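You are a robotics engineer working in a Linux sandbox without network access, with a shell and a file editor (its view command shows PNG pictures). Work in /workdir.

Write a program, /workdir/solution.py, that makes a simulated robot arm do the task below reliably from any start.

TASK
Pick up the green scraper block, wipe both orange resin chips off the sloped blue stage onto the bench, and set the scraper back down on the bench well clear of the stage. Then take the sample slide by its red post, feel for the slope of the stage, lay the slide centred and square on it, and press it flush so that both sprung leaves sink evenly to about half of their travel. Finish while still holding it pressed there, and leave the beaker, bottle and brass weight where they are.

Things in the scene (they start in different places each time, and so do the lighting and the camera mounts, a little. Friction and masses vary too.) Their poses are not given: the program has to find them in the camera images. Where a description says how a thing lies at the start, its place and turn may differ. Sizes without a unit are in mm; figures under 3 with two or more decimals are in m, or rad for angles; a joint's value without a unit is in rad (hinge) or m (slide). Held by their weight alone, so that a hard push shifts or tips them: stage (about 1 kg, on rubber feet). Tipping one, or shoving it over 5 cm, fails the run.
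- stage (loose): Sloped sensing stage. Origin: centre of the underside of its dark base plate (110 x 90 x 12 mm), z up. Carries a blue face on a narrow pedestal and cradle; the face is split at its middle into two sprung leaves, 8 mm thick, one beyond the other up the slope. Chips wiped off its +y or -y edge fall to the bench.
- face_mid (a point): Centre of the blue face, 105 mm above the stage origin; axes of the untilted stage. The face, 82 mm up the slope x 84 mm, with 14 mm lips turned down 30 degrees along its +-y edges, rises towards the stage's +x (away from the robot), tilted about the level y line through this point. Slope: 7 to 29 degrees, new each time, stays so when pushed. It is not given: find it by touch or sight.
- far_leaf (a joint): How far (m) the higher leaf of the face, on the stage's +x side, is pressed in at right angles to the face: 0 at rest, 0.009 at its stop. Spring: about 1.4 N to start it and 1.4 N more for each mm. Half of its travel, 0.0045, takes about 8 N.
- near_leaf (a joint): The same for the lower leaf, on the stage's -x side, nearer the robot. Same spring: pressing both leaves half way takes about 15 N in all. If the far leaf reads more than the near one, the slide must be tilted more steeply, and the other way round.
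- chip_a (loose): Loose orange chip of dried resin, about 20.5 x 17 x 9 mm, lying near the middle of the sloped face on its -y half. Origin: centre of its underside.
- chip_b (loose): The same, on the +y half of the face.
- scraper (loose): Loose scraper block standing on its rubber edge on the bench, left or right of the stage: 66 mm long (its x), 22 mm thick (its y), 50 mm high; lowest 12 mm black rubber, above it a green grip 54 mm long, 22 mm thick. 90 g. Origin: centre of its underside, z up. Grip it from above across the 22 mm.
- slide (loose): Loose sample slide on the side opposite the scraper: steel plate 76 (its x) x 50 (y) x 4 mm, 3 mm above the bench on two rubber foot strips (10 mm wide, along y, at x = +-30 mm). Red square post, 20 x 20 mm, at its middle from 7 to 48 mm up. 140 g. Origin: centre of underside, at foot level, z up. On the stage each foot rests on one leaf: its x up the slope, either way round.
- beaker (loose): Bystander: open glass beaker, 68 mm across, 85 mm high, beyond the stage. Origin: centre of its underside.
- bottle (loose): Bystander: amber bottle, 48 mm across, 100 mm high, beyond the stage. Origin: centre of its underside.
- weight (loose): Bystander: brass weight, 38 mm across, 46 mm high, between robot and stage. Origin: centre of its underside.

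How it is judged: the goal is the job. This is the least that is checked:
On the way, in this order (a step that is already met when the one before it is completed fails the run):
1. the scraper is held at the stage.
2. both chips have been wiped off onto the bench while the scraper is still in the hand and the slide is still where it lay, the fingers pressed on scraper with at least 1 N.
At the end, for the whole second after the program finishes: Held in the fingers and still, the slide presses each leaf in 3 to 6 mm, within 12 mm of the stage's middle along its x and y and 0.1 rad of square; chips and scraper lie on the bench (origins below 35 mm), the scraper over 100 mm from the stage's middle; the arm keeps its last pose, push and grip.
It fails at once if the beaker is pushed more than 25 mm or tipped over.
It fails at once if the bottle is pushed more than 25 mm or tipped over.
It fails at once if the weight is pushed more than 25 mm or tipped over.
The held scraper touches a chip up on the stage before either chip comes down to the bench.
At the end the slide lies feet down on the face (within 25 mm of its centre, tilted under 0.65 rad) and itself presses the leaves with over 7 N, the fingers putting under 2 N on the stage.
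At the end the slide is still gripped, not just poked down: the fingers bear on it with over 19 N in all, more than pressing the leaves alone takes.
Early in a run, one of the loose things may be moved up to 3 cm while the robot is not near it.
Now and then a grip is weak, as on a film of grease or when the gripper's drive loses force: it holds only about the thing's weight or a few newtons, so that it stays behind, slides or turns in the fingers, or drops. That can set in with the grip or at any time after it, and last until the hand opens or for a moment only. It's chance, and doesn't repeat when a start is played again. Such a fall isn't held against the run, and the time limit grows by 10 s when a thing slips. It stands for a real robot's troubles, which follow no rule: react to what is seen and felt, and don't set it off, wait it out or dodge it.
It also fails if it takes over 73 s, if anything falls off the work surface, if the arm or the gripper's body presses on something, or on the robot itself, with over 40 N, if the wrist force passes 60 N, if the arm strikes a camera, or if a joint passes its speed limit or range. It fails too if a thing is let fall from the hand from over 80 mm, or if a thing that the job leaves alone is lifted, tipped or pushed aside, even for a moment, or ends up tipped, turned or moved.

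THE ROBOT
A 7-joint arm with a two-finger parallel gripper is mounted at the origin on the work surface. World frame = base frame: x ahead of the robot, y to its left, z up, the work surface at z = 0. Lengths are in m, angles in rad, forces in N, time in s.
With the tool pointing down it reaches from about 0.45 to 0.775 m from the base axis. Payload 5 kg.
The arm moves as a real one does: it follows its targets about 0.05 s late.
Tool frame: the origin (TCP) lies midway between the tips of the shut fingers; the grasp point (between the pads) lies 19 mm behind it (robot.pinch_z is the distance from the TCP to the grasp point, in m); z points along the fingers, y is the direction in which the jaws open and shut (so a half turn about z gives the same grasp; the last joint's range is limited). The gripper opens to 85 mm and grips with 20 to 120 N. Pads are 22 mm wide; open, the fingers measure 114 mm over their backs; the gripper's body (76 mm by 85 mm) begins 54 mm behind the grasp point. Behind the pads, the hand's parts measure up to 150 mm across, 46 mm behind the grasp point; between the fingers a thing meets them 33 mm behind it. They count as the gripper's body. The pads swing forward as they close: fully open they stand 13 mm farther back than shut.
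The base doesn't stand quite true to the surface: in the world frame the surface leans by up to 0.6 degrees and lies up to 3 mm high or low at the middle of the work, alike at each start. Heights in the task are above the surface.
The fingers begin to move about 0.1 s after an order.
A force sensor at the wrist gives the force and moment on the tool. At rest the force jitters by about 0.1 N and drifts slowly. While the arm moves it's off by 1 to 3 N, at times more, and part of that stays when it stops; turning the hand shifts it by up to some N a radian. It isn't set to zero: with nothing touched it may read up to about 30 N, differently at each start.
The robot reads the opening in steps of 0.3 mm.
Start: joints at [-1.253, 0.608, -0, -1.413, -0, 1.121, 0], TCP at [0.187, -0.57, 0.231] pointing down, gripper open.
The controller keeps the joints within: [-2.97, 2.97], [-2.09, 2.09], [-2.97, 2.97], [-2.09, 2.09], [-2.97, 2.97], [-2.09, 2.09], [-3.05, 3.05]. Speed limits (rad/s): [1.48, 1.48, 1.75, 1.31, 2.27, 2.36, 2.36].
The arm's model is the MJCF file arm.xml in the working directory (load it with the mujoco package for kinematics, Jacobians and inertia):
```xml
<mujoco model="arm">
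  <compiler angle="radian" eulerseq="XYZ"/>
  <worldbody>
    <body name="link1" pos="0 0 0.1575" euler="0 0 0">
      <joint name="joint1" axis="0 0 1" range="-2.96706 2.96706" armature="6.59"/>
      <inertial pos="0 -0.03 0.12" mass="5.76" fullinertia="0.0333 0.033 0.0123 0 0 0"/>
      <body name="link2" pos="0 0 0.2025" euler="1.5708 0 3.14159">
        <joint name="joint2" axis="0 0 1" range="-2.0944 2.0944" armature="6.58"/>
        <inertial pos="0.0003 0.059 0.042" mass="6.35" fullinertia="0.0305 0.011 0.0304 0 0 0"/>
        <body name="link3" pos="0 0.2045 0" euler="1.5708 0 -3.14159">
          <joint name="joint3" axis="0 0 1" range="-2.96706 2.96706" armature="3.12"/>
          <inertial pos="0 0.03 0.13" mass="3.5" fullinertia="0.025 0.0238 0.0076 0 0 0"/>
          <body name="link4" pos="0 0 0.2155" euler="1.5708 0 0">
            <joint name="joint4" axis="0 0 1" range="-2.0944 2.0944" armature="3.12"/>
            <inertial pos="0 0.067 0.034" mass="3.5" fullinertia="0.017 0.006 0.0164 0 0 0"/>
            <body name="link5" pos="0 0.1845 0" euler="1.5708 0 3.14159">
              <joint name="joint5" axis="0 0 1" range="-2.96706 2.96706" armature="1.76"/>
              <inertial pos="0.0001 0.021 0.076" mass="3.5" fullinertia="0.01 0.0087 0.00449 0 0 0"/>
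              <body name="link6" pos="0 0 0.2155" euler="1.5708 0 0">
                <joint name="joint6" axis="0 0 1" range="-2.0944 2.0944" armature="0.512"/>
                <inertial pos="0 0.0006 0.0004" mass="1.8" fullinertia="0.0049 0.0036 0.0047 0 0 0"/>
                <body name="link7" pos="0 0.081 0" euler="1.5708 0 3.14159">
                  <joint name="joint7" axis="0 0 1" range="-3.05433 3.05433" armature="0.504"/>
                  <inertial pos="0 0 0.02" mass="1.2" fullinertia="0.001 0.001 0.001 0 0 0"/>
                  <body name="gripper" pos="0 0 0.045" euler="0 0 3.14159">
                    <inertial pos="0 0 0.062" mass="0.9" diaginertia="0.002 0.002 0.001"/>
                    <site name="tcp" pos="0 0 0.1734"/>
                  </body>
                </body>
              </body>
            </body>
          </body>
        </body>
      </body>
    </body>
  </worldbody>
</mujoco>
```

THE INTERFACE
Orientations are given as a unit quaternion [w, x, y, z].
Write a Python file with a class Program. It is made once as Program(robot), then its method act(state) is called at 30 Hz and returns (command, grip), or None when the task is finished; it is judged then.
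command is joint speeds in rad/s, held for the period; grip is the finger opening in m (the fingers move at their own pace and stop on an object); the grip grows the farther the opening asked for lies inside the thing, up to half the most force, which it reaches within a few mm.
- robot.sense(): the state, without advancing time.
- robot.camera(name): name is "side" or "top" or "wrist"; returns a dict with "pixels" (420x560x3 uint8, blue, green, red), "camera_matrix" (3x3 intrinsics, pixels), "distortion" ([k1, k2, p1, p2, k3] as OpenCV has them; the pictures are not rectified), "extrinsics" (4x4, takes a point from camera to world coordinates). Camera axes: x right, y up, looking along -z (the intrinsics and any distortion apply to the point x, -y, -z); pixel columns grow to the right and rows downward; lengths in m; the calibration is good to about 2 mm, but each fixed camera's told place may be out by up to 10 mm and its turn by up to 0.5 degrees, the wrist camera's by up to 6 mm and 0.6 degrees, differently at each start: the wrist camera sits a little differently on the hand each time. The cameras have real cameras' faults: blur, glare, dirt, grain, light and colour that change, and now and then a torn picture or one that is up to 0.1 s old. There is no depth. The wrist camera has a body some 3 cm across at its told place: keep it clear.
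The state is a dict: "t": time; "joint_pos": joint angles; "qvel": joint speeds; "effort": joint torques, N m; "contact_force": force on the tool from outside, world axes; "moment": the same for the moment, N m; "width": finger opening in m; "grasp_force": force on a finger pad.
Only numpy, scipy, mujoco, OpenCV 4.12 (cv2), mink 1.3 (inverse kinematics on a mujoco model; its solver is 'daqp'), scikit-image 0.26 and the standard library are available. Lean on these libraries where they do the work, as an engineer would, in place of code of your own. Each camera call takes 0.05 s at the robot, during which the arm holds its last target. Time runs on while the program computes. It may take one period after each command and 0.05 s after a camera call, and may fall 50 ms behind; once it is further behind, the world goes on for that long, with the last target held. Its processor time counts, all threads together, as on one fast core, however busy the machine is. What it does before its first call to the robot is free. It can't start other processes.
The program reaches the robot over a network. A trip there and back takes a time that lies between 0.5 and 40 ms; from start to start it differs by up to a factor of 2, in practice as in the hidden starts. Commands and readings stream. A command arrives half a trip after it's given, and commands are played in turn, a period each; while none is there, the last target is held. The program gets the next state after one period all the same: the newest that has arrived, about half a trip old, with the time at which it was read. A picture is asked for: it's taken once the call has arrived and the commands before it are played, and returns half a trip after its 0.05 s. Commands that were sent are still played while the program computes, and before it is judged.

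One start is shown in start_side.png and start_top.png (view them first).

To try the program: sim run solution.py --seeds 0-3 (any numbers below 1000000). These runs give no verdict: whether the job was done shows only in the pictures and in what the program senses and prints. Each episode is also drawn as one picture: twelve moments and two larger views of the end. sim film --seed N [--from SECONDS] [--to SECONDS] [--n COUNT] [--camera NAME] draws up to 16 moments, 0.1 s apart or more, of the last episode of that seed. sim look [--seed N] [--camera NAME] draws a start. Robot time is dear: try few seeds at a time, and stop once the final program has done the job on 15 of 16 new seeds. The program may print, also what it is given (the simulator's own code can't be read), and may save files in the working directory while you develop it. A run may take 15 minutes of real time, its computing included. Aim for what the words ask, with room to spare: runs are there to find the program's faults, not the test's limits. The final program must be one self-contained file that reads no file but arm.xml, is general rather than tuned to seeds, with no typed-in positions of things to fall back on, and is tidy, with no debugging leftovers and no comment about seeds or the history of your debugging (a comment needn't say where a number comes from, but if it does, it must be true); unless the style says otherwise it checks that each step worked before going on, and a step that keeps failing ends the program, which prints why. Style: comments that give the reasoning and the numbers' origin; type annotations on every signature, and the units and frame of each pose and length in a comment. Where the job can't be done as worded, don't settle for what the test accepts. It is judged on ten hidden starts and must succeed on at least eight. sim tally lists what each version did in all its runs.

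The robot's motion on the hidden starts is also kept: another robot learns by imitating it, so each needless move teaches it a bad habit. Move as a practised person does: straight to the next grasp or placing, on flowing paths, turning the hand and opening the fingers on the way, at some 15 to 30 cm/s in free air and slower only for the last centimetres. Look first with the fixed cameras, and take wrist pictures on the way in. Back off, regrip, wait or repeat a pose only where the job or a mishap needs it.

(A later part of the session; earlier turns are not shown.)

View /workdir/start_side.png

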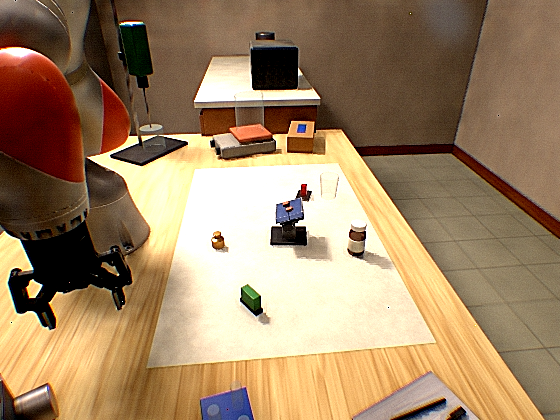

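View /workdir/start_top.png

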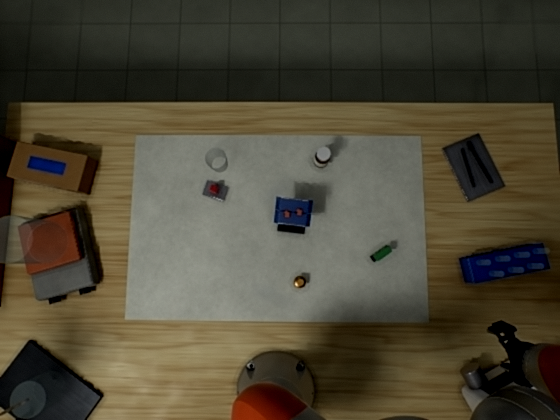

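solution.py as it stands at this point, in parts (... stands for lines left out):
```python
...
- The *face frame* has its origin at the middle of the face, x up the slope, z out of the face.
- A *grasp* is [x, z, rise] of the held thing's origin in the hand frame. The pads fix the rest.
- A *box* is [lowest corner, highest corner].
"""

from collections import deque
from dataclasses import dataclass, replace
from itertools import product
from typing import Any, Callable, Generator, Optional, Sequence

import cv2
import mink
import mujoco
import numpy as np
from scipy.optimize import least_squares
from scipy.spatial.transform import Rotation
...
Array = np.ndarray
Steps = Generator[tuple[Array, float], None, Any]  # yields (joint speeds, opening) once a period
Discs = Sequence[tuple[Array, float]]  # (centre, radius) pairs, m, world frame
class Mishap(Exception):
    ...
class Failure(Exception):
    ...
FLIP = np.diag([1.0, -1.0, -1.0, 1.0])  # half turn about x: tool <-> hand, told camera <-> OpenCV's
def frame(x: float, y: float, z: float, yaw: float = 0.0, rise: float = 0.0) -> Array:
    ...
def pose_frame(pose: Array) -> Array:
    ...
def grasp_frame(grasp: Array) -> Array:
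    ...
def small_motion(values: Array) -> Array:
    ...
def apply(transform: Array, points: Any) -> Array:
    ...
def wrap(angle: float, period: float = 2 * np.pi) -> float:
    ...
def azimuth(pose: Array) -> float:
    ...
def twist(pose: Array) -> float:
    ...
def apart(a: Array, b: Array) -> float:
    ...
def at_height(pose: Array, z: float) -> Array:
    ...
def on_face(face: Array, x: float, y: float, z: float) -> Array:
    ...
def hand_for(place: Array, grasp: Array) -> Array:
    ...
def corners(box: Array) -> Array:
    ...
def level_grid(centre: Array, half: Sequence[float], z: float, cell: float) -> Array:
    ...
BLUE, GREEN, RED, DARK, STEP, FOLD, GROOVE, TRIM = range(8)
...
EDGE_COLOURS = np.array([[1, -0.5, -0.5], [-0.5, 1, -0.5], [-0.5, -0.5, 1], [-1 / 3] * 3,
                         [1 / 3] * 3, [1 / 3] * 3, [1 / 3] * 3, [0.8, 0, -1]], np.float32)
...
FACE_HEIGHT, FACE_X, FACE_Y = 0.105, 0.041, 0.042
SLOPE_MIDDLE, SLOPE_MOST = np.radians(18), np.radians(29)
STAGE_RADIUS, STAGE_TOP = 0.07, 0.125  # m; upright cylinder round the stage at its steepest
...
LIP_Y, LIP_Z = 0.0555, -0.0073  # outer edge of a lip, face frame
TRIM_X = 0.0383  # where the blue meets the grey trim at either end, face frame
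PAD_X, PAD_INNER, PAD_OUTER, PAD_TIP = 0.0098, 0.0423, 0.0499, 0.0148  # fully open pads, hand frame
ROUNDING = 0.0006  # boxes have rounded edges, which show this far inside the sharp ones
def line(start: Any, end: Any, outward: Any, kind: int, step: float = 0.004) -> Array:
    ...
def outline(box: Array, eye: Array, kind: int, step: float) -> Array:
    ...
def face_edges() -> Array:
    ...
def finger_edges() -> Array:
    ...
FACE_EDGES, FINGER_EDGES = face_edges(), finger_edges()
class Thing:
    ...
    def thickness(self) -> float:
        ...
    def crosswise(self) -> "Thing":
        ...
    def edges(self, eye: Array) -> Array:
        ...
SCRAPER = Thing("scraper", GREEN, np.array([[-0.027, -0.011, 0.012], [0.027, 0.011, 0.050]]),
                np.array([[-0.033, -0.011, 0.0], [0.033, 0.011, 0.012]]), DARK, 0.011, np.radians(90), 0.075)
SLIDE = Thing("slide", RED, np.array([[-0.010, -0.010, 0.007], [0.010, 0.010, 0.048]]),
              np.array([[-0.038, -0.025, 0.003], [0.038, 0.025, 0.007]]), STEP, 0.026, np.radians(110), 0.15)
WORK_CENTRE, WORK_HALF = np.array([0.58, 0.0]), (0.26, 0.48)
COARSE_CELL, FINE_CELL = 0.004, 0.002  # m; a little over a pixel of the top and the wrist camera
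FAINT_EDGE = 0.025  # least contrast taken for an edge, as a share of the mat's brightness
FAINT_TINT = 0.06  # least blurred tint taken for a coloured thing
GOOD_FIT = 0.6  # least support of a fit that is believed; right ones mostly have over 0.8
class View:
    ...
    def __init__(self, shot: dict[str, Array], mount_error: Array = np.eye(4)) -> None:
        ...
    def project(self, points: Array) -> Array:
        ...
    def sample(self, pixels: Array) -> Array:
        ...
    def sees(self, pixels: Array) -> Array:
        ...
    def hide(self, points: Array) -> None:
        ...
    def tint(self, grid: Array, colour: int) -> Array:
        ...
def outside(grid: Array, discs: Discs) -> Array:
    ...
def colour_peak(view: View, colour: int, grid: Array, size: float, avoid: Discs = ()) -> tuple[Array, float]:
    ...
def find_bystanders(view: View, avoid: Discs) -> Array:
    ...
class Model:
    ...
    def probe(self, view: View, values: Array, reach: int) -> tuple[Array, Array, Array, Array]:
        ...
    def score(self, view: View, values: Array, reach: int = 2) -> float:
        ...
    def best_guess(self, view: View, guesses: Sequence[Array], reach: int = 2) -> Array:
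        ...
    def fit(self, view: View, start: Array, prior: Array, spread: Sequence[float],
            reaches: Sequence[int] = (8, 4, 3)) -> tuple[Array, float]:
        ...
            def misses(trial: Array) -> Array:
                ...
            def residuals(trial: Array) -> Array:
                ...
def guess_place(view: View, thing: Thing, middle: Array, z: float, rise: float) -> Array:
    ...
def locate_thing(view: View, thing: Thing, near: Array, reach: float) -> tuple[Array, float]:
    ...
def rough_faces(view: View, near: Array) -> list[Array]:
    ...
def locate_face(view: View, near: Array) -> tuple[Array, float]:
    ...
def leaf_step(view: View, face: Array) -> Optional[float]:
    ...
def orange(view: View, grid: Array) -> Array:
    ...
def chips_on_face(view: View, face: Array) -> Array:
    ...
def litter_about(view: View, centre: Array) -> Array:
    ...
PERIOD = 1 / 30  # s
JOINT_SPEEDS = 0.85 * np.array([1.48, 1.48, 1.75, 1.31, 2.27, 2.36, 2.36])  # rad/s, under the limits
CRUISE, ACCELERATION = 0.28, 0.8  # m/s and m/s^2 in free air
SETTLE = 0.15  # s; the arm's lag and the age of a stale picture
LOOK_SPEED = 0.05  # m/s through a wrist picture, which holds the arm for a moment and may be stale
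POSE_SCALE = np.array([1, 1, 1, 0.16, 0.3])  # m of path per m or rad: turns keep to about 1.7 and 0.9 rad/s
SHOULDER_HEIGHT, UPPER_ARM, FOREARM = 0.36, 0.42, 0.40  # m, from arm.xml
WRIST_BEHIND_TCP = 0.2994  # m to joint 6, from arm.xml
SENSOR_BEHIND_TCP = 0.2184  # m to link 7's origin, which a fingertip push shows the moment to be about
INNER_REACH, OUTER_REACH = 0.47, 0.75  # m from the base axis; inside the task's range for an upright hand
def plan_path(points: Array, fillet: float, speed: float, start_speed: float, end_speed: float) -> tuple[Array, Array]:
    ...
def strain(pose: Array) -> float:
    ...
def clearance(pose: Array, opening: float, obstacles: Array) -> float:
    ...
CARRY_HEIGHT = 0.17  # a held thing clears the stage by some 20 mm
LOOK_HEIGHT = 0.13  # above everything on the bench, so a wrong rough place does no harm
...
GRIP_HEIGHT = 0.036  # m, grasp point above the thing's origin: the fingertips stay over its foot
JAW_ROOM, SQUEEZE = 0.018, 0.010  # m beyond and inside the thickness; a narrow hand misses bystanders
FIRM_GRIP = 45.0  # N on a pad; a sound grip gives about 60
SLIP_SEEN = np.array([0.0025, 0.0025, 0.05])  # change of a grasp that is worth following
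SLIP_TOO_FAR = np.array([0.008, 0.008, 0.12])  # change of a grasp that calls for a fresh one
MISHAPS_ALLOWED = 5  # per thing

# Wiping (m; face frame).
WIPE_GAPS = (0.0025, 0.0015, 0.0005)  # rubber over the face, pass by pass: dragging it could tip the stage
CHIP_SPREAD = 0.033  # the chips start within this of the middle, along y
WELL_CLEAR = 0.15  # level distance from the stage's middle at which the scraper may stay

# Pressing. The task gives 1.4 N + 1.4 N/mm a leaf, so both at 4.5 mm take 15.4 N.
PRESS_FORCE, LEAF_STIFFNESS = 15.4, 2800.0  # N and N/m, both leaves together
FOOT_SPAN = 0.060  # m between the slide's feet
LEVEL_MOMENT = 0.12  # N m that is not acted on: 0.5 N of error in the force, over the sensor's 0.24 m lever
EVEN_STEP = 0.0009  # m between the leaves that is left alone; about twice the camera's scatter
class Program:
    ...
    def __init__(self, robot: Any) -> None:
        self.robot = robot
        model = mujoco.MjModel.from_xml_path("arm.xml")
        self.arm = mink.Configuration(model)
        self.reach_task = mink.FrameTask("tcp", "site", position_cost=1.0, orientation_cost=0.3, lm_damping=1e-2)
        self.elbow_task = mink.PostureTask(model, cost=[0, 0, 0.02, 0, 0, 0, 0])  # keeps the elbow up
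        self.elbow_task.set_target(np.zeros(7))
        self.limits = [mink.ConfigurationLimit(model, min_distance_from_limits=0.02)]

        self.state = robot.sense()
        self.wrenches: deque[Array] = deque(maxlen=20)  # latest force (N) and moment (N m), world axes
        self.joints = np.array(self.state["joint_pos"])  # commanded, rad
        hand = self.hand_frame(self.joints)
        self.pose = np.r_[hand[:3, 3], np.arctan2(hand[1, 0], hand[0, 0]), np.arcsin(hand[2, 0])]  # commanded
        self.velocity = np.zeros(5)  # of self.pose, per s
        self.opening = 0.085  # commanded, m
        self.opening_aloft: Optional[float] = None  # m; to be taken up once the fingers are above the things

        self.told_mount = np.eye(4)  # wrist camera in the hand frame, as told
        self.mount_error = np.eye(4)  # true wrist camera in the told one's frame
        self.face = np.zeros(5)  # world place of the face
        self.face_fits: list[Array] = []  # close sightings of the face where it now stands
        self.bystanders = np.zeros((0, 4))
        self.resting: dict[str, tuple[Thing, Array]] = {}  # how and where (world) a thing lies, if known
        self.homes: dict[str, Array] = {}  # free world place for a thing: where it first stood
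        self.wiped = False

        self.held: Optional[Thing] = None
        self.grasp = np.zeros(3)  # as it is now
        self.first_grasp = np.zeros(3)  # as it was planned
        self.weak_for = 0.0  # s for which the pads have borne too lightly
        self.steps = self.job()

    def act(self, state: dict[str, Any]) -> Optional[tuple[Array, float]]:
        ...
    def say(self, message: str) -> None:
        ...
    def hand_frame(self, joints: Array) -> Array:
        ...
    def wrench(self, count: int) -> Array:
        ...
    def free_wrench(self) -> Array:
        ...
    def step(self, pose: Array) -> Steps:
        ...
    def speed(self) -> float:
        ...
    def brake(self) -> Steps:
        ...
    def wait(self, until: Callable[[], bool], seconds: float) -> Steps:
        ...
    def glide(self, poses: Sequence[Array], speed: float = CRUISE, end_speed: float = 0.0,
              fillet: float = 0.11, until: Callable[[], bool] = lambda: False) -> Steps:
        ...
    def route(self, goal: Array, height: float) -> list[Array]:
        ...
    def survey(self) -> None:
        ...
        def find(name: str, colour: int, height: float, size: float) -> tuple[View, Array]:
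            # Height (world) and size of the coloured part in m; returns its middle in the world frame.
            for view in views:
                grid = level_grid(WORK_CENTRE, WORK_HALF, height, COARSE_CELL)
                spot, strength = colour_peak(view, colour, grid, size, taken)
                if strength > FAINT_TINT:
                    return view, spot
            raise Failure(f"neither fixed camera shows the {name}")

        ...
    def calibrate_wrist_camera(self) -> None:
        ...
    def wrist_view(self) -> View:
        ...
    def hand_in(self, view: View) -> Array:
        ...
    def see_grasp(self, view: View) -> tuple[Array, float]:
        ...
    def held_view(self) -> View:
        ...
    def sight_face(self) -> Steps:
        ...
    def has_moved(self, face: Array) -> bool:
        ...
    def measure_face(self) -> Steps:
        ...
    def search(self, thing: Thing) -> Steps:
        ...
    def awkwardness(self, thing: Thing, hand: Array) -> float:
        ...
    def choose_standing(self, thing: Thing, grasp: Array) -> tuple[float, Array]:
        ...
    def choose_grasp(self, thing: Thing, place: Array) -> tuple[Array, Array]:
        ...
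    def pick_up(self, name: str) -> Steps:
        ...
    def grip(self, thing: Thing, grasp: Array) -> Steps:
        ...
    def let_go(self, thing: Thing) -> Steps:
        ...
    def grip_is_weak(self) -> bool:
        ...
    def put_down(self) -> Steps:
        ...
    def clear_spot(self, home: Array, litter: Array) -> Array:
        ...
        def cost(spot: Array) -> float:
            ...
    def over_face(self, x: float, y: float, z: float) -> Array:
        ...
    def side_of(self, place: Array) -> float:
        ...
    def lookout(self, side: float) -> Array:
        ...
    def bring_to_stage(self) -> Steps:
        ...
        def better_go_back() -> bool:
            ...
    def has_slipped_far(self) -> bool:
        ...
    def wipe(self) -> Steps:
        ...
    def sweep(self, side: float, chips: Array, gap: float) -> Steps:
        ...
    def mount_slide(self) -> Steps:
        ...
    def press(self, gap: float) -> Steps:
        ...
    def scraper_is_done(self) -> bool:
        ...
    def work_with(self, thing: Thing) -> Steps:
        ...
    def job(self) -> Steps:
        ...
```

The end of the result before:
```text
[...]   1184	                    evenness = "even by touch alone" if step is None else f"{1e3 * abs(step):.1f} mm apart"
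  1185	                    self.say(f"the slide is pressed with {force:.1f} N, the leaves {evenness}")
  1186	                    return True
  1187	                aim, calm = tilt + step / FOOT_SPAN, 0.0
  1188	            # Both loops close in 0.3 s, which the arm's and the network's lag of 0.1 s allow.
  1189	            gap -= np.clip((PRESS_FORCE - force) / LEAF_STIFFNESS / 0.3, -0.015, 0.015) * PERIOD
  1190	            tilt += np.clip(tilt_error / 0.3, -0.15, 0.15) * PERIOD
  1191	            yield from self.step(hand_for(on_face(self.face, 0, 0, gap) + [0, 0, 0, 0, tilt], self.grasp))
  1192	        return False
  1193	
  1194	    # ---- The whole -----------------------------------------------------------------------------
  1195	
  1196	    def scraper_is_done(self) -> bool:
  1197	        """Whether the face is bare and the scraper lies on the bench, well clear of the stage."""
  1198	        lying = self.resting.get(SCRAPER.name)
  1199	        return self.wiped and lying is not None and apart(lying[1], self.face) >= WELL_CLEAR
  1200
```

```bash
cd /workdir && cat -n solution.py | sed -n '795,980p;1198,1300p'
```

```text
   795	                          lambda error: told @ np.linalg.inv(self.told_mount @ small_motion(error)))
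   796	            error, support = model.fit(view, model.best_guess(view, guesses), np.zeros(6),
   797	                                       [0.004] * 3 + [0.003] * 3, (6, 4, 3))
   798	            if support > GOOD_FIT:
   799	                self.mount_error = small_motion(error)
   800	                return
   801	        self.say("the fingers do not show clearly; taking the wrist camera's place as told")
   802	
   803	    def wrist_view(self) -> View:
   804	        """A wrist picture, with the fingers masked."""
   805	        view = View(self.robot.camera("wrist"), self.mount_error)
   806	        half = self.state["width"] / 2
   807	        tip = np.interp(half, [0.02, 0.0425], [0.0, 0.013])  # the pads swing back as they open
   808	        boxes = np.array([[[-0.011, half, tip], [0.011, half + 0.008, tip + 0.04]],  # pad (m, hand frame)
   809	                          [[-0.014, half + 0.004, tip + 0.022], [0.014, half + 0.02, tip + 0.05]],  # its carrier
   810	                          [[-0.020, half, tip + 0.045], [0.020, 0.07, 0.08]]])  # the links
   811	        for box, side in product(boxes, (-1, 1)):
   812	            view.hide(apply(self.hand_in(view), corners(box) * [1, side, 1]))
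   813	        return view
   814	
   815	    def hand_in(self, view: View) -> Array:
   816	        """4x4 hand frame in the world frame at the moment of a wrist picture."""
   817	        return view.pose @ np.linalg.inv(self.told_mount @ self.mount_error @ FLIP)
   818	
   819	    def see_grasp(self, view: View) -> tuple[Array, float]:
   820	        """The grasp that a wrist picture shows, and its support."""
   821	        hand = self.hand_in(view)
   822	        model, spread = Model(self.held.edges, lambda grasp: hand @ grasp_frame(grasp)), [0.01, 0.01, 0.2]
   823	        grasp, support = model.fit(view, self.grasp, self.grasp, spread)
   824	        if support < 0.7:
   825	            # It may have slid towards the fingertips, or turned about the grasp point.
   826	            pivot = np.array([0, 0, self.robot.pinch_z])
   827	            origin = np.array([self.grasp[0], 0, self.grasp[1]]) - pivot
   828	            moves = product((-0.006, 0, 0.006), np.arange(-0.028, 0.009, 0.004), np.arange(-0.48, 0.5, 0.12))
   829	            guesses = [np.r_[(pivot + apply(frame(x, 0, z, 0, turn), origin))[::2], self.grasp[2] + turn]
   830	                       for x, z, turn in moves]
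   831	            start = model.best_guess(view, guesses)
   832	            slipped = model.fit(view, start, start, spread)
   833	            if slipped[1] > support + 0.1:
   834	                grasp, support = slipped
   835	        if abs(grasp[2] - self.grasp[2]) > self.held.turn_scatter:
   836	            return grasp, support
   837	        # From this camera a slight turn looks much like a slight shift, so take it as not turned.
   838	        start = np.r_[grasp[:2], self.grasp[2]]
   839	        return model.fit(view, start, start, [0.01, 0.01, 0.0001], (5, 3))[0], support
   840	
   841	    def held_view(self) -> View:
   842	        """A wrist picture with the held thing masked too. Follows any slip of it that shows."""
   843	        view = self.wrist_view()
   844	        seen, support = self.see_grasp(view)
   845	        change = seen - self.grasp
   846	        if support > GOOD_FIT and np.any(np.abs(change) > SLIP_SEEN):
   847	            self.grasp = seen
   848	            self.say(f"the {self.held.name} has moved {1e3 * np.hypot(*change[:2]):.0f} mm "
   849	                     f"and turned {change[2]:.2f} rad in the fingers")
   850	        for box in (self.held.handle, self.held.foot):
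   851	            view.hide(apply(self.hand_in(view) @ grasp_frame(self.grasp), corners(box)))
   852	        return view
   853	
   854	    def sight_face(self) -> Steps:
   855	        """From a lookout, return a wrist picture and the world place of the face in it."""
   856	        side = self.side_of(self.pose)
   857	        for attempt in range(4):
   858	            if attempt > 1:  # glare or dirt on the lens will spoil the view from here again
   859	                yield from self.glide([self.over_face(0, side * (0.05 if attempt == 2 else -0.08), 0.1)])
   860	                yield from self.wait(lambda: False, SETTLE)
   861	            view = self.held_view()
   862	            face, support = locate_face(view, self.face)
   863	            # A stale picture mimics a move. The arm rests during a second one, so that is believed.
   864	            if support > GOOD_FIT and (attempt or not self.has_moved(face)):
   865	                return view, face
   866	        raise Mishap("the stage's face cannot be made out")
   867	
   868	    def has_moved(self, face: Array) -> bool:
   869	        """Whether a world place of the face is at odds with the earlier close sightings."""
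   870	        return bool(self.face_fits) and np.linalg.norm(face[:3] - self.face[:3]) > 0.004
   871	
   872	    def measure_face(self) -> Steps:
   873	        """Refine self.face from a lookout; return the picture."""
   874	        view, face = yield from self.sight_face()
   875	        if self.has_moved(face):  # a push leaves the slope as it is
   876	            self.face_fits = [np.r_[face[:4], earlier[4]] for earlier in self.face_fits]
   877	        self.face_fits.append(face)
   878	        self.face = np.mean(self.face_fits, axis=0)
   879	        return view
   880	
   881	    def search(self, thing: Thing) -> Steps:
   882	        """Find a thing that got away: standing on the bench or the face, or fallen on its side."""
   883	        self.opening = max(self.opening, thing.thickness + JAW_ROOM)
   884	        spot = self.pose
   885	        for camera in ("wrist", "side", "top"):
   886	            if camera != "wrist":
   887	                grid = level_grid(WORK_CENTRE, WORK_HALF, 0.02, COARSE_CELL)
   888	                spot, strength = colour_peak(View(self.robot.camera(camera)), thing.colour, grid, 0.008)
   889	                if strength < FAINT_TINT:
   890	                    continue
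   891	            stand = spot[:2] * np.clip(np.hypot(*spot[:2]), INNER_REACH, OUTER_REACH) / np.hypot(*spot[:2])
   892	            height = CARRY_HEIGHT + (0.04 if apart(spot, self.face) < WELL_CLEAR else 0)
   893	            yield from self.glide(self.route(np.r_[stand, height, self.pose[3], 0], height))
   894	            yield from self.wait(lambda: False, SETTLE)
   895	            view = self.wrist_view()
   896	            on_stage, support = locate_thing(view, thing, self.face, 0.06)
   897	            fits = [(thing, on_stage, support * (apart(on_stage, self.face) < LIP_Y))]
   898	            for shape, z, rise in ((thing, 0, 0), (thing.crosswise(), thing.lying_height, thing.lying_rise)):
   899	                fits.append((shape, *locate_thing(view, shape, np.r_[spot[:2], z, 0, rise], 0.22)))
   900	            shape, place, support = max(fits, key=lambda fit: fit[2])
   901	            if support > GOOD_FIT:
   902	                self.resting[thing.name] = shape, place
   903	                return
   904	        raise Failure(f"the {thing.name} is not to be found lying in a way that the hand can take it")
   905	
   906	    # ---- Taking and leaving --------------------------------------------------------------------
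   907	
   908	    def awkwardness(self, thing: Thing, hand: Array) -> float:
   909	        """Cost of having the hand, open about a thing, at a world pose on the bench.
   910	
   911	        Turning 1 rad costs 1, as much as 5 mm of strain, or of 25 mm of clearance lacking.
   912	        """
   913	        obstacles = np.vstack([self.bystanders, [*self.face[:2], STAGE_RADIUS, STAGE_TOP]])
   914	        crowding = max(0.025 - clearance(hand, thing.thickness + JAW_ROOM, obstacles), 0)
   915	        trouble = strain(hand) + strain(at_height(hand, CARRY_HEIGHT)) + crowding
   916	        return 200 * trouble + abs(twist(hand) - twist(self.pose))
   917	
   918	    def choose_standing(self, thing: Thing, grasp: Array) -> tuple[float, Array]:
   919	        """Cost and world place of the least awkward way to stand a thing, held with `grasp`, on its spot."""
   920	        home = self.homes[thing.name]
   921	        places = [np.r_[home[:2], 0, yaw, 0] for yaw in (home[3], *(self.pose[3] + np.arange(12) * np.pi / 6))]
   922	        costs = [self.awkwardness(thing, hand_for(place, grasp)) for place in places]
   923	        return min(costs), places[np.argmin(costs)]
   924	
   925	    def choose_grasp(self, thing: Thing, place: Array) -> tuple[Array, Array]:
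   926	        """The grasp, and the world pose of the hand, with which to take a thing from a world place.
   927	
   928	        The arm cannot lean the hand square to a steep face near its base. So the hand takes the
   929	        thing at a slant, which leaves it that much less to lean at the stage. A fallen thing is
   930	        taken at a slant of about half its fall, to be stood up with the hand leaning the other way.
   931	        """
   932	        face = self.face if self.face_fits else np.r_[self.face[:4], SLOPE_MOST]
   933	        options = []
   934	        for sign in (1, -1):
   935	            turned = np.r_[place[:3], place[3] + (sign < 0) * np.pi, sign * place[4]]
   936	            # `point` (m, thing's frame) goes `behind` (m) the TCP. On a fallen thing it lies to the
   937	            # handle's upper side, so that the fingertips miss the bench.
   938	            if thing.toppled:
   939	                slants, behind = np.sign(turned[4]) * np.radians([35, 45, 55, 65]), 0.0
   940	                point = np.array([0.004 * np.sign(turned[4]), 0, 0.028])
   941	            else:
   942	                slants, behind = np.radians(np.arange(0, 23, 2)), self.robot.pinch_z
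   943	                point = np.array([0, 0, GRIP_HEIGHT])
   944	            for slant in slants:
   945	                grasp = np.r_[apply(frame(0, 0, behind, 0, slant), -point)[::2], slant]
   946	                hand = hand_for(turned, grasp)
   947	                if thing.toppled:
   948	                    later = self.choose_standing(thing, grasp)[0] / 2
   949	                else:
   950	                    later = 100 * max(strain(hand_for(on_face(face, 0, y, 0), grasp)) for y in (-LIP_Y, LIP_Y))
   951	                    later += abs(twist(hand) - twist(face)) + slant
   952	                options.append((self.awkwardness(thing, hand) + later, grasp, hand))
   953	        return min(options, key=lambda option: option[0])[1:]
   954	
   955	    def pick_up(self, name: str) -> Steps:
   956	        """Go to a resting thing, measure it on the way down and close the fingers on it."""
   957	        thing, place = self.resting.pop(name)
   958	        grasp, hand = self.choose_grasp(thing, place)
   959	        look = at_height(hand, LOOK_HEIGHT + place[2] * 0.8)
   960	        look[4] = np.clip(look[4], -0.4, 0.1)  # leaning further, the fingers would hide the thing
   961	        self.opening_aloft = thing.thickness + JAW_ROOM
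   962	        yield from self.glide(self.route(look, CARRY_HEIGHT), end_speed=LOOK_SPEED)
   963	        for _ in range(3):
   964	            # The reach covers the top camera's error of some 20 mm and a shove of 30 mm.
   965	            found, support = locate_thing(self.wrist_view(), thing, place, 0.09)
   966	            if support > GOOD_FIT:
   967	                break
   968	        else:
   969	            raise Mishap(f"the {name} is not where it was seen")
   970	        self.homes.setdefault(name, found)
   971	        grasp, hand = self.choose_grasp(thing, found)
   972	        zero = self.free_wrench()
   973	        if (yield from self.glide([at_height(hand, hand[2] + 0.07), hand], speed=0.2, fillet=0.035,
   974	                                  until=lambda: self.wrench(1)[2] - zero[2] > 12)):
   975	            self.velocity = np.zeros(5)
   976	            raise Mishap(f"the hand met something on its way down to the {name}")
   977	        yield from self.grip(thing, grasp)
   978	
   979	    def grip(self, thing: Thing, grasp: Array) -> Steps:
   980	        """Close the fingers firmly on a thing that stands between them with the planned grasp."""
  1198	        lying = self.resting.get(SCRAPER.name)
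  1199	        return self.wiped and lying is not None and apart(lying[1], self.face) >= WELL_CLEAR
  1200	
  1201	    def work_with(self, thing: Thing) -> Steps:
  1202	        """Do a thing's part of the job, taking it up again from wherever a mishap leaves matters."""
  1203	        for _ in range(MISHAPS_ALLOWED + 1):
  1204	            try:
  1205	                yield from self.brake()
  1206	                if self.held:
  1207	                    yield from self.put_down()
  1208	                if thing.name not in self.resting:
  1209	                    yield from self.search(thing)
  1210	                if thing is SCRAPER and self.scraper_is_done():
  1211	                    return
  1212	                yield from self.pick_up(thing.name)
  1213	                if self.held.toppled:
  1214	                    self.say(f"standing the fallen {thing.name} up")
  1215	                    continue
  1216	                if thing is SLIDE:
  1217	                    yield from self.mount_slide()
  1218	                    return
  1219	                if not self.wiped:
  1220	                    yield from self.wipe()
  1221	                yield from self.put_down()
  1222	                if self.scraper_is_done():
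  1223	                    return
  1224	            except Mishap as mishap:
  1225	                self.say(str(mishap))
  1226	        raise Failure(f"too many mishaps with the {thing.name}")
  1227	
  1228	    def job(self) -> Steps:
  1229	        """Look, wipe, press."""
  1230	        self.survey()
  1231	        self.calibrate_wrist_camera()
  1232	        yield from self.work_with(SCRAPER)
  1233	        yield from self.work_with(SLIDE)
```

```bash
cd /workdir && python - <<'E'
s=open('solution.py').read()
a="""            # Height (world) and size of the coloured part in m; returns its middle in the world frame.
            for view in views:
                grid = level_grid(WORK_CENTRE, WORK_HALF, height, COARSE_CELL)
                spot, strength = colour_peak(view, colour, grid, size, taken)
"""
b="""            # Height (world) and size of the coloured part in m; returns its middle in the world frame.
            grid = level_grid(WORK_CENTRE, WORK_HALF, height, COARSE_CELL)
            retakes = (View(self.robot.camera(camera)) for camera in ("top", "side"))  # taken only if needed
            for view in chain(views, retakes):
                spot, strength = colour_peak(view, colour, grid, size, taken)
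"""
assert a in s; s=s.replace(a,b)
s=s.replace("from itertools import product","from itertools import chain, product")
a="self.bystanders = np.zeros((0, 4))\n"
assert a in s; s=s.replace(a,"self.bystanders = np.zeros((0, 4))  # rows of x, y, radius, height; m, world frame\n")
a="CHIP_SPREAD = 0.033  # the chips start within this of the middle, along y"
assert a in s; s=s.replace(a,"CHIP_SPREAD = 0.033  # a stroke covers this much either side of the middle, even where no chip shows")
a="""        self.pose = np.r_[hand[:3, 3], np.arctan2(hand[1, 0], hand[0, 0]), np.arcsin(hand[2, 0])]  # commanded
"""
b="""        # The hand's commanded world pose.
        self.pose = np.r_[hand[:3, 3], np.arctan2(hand[1, 0], hand[0, 0]), np.arcsin(hand[2, 0])]
"""
assert a in s; s=s.replace(a,b)
open('solution.py','w').write(s)
E
awk 'length>120' solution.py; sed -n 274,331p solution.py; sim run solution.py --seeds 100-103
```

```text
        radial = 1 + r2 * (k1 + r2 * (k2 + r2 * k3))
        u = x * radial + 2 * p1 * x * y + p2 * (r2 + 2 * x * x)
        v = y * radial + 2 * p2 * x * y + p1 * (r2 + 2 * y * y)
        return np.stack([u, v], -1) * self.matrix[[0, 1], [0, 1]] + self.matrix[:2, 2]

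    def sample(self, pixels: Array) -> Array:
        """Colours (rows, columns, 3) at pixels (rows, columns, 2)."""
        return cv2.remap(self.image, pixels.astype(np.float32), None, cv2.INTER_LINEAR,
                         borderMode=cv2.BORDER_REPLICATE)

    def sees(self, pixels: Array) -> Array:
        """Which pixels (..., 2) lie in the picture and are not hidden."""
        rows, columns = self.hidden.shape
        u, v = np.moveaxis(np.rint(pixels).astype(int), -1, 0)
        inside = (u > 3) & (u < columns - 4) & (v > 3) & (v < rows - 4)
        return inside & (self.hidden[v.clip(0, rows - 1), u.clip(0, columns - 1)] == 0)

    def hide(self, points: Array) -> None:
        """Ignore from now on what lies behind the hull of these points (m, world frame)."""
        hull = cv2.convexHull(np.rint(self.project(points)).astype(np.int32))
        cv2.fillConvexPoly(self.hidden, hull, 1)
        cv2.polylines(self.hidden, [hull], True, 1, 7)

    def tint(self, grid: Array, colour: int) -> Array:
        """How blue, green or red a grid of points (m, world frame) looks: 0 for grey, up to 1."""
        pixels = self.project(grid)
        blue, green, red = np.moveaxis(self.sample(pixels), -1, 0)
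        lead = {BLUE: blue - np.maximum(green, red), GREEN: green - np.maximum(blue, red),
                RED: red - green - np.maximum(green - blue, 0)}[colour]  # the last term drops orange
        return np.maximum(lead, 0) / (np.maximum(np.maximum(blue, green), red) + 0.15) * self.sees(pixels)


def outside(grid: Array, discs: Discs) -> Array:
    """Which points of a grid (m, world frame) lie outside all the discs."""
    free = np.ones(grid.shape[:2], bool)
    for centre, radius in discs:
        free &= np.linalg.norm(grid[..., :2] - centre[:2], axis=-1) > radius
    return free


def colour_peak(view: View, colour: int, grid: Array, size: float, avoid: Discs = ()) -> tuple[Array, float]:
    """The grid point (m, world frame) with the most tint after a blur of `size` (m), and that tint."""
    cell = grid[1, 0, 0] - grid[0, 0, 0]
    score = (view.tint(grid, colour) * outside(grid, avoid)).astype(np.float32)
    score = cv2.GaussianBlur(score, (0, 0), size / cell, borderType=cv2.BORDER_CONSTANT)
    best = np.unravel_index(score.argmax(), score.shape)
    return grid[best], float(score[best])


def find_bystanders(view: View, avoid: Discs) -> Array:
    """Likely places of the beaker and the bottle in a top view: rows of x, y, radius, height (m, world).

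    Both show as rings: the bottle's cap and the beaker's bottom as light discs, the beaker's wall
    as a dark one. Each find gets the beaker's width and the bottle's height. A false find is cheap,
    as the finds only bias which way the hand leans.
    """
    grid = level_grid(WORK_CENTRE, (0.30, WORK_HALF[1]), 0.085, COARSE_CELL)
    slope = np.stack(np.gradient(np.log(view.sample(view.project(grid)).mean(-1) + 0.05)))
seed 100: ran (22.24 s, 0.35 s of it while the program computed)
  peaks (forces smoothed over 0.04 s; joint_speed as a share of its limit): {'wrist_N': 14.0, 'joint_speed': 0.54}
  printed:
      9.0 s: the face is bare
     17.9 s: the slide has moved 3 mm and turned -0.00 rad in the fingers
     20.9 s: the slide is pressed with 15.3 N, the leaves 0.2 mm apart
seed 101: ran (19.62 s)
  peaks (forces smoothed over 0.04 s; joint_speed as a share of its limit): {'wrist_N': 13.79, 'joint_speed': 0.83}
  printed:
      7.4 s: the face is bare
     18.3 s: the slide is pressed with 15.1 N, the leaves 0.3 mm apart
seed 102: ran (27.41 s)
  peaks (forces smoothed over 0.04 s; joint_speed as a share of its limit): {'wrist_N': 13.77, 'joint_speed': 0.62}
  printed:
     10.7 s: the face is bare
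     18.5 s: the grip on the slide has gone weak
     23.5 s: the slide has moved 3 mm and turned -0.00 rad in the fingers
     26.1 s: the slide is pressed with 15.1 N, the leaves 0.7 mm apart
seed 103: ran (22.31 s)
  peaks (forces smoothed over 0.04 s; joint_speed as a share of its limit): {'wrist_N': 14.48, 'joint_speed': 0.59}
  printed:
      9.2 s: the face is bare
     20.9 s: the slide is pressed with 15.5 N, the leaves 0.2 mm apart
seed 100 drawn, picture: /workdir/pics/film_68_100.png
seed 101 drawn, picture: /workdir/pics/film_68_101.png
seed 102 drawn, picture: /workdir/pics/film_68_102.png
seed 103 drawn, picture: /workdir/pics/film_68_103.png
4 run
```

View /workdir/pics/film_68_100.png

View /workdir/pics/film_68_101.png

View /workdir/pics/film_68_102.png

View /workdir/pics/film_68_103.png

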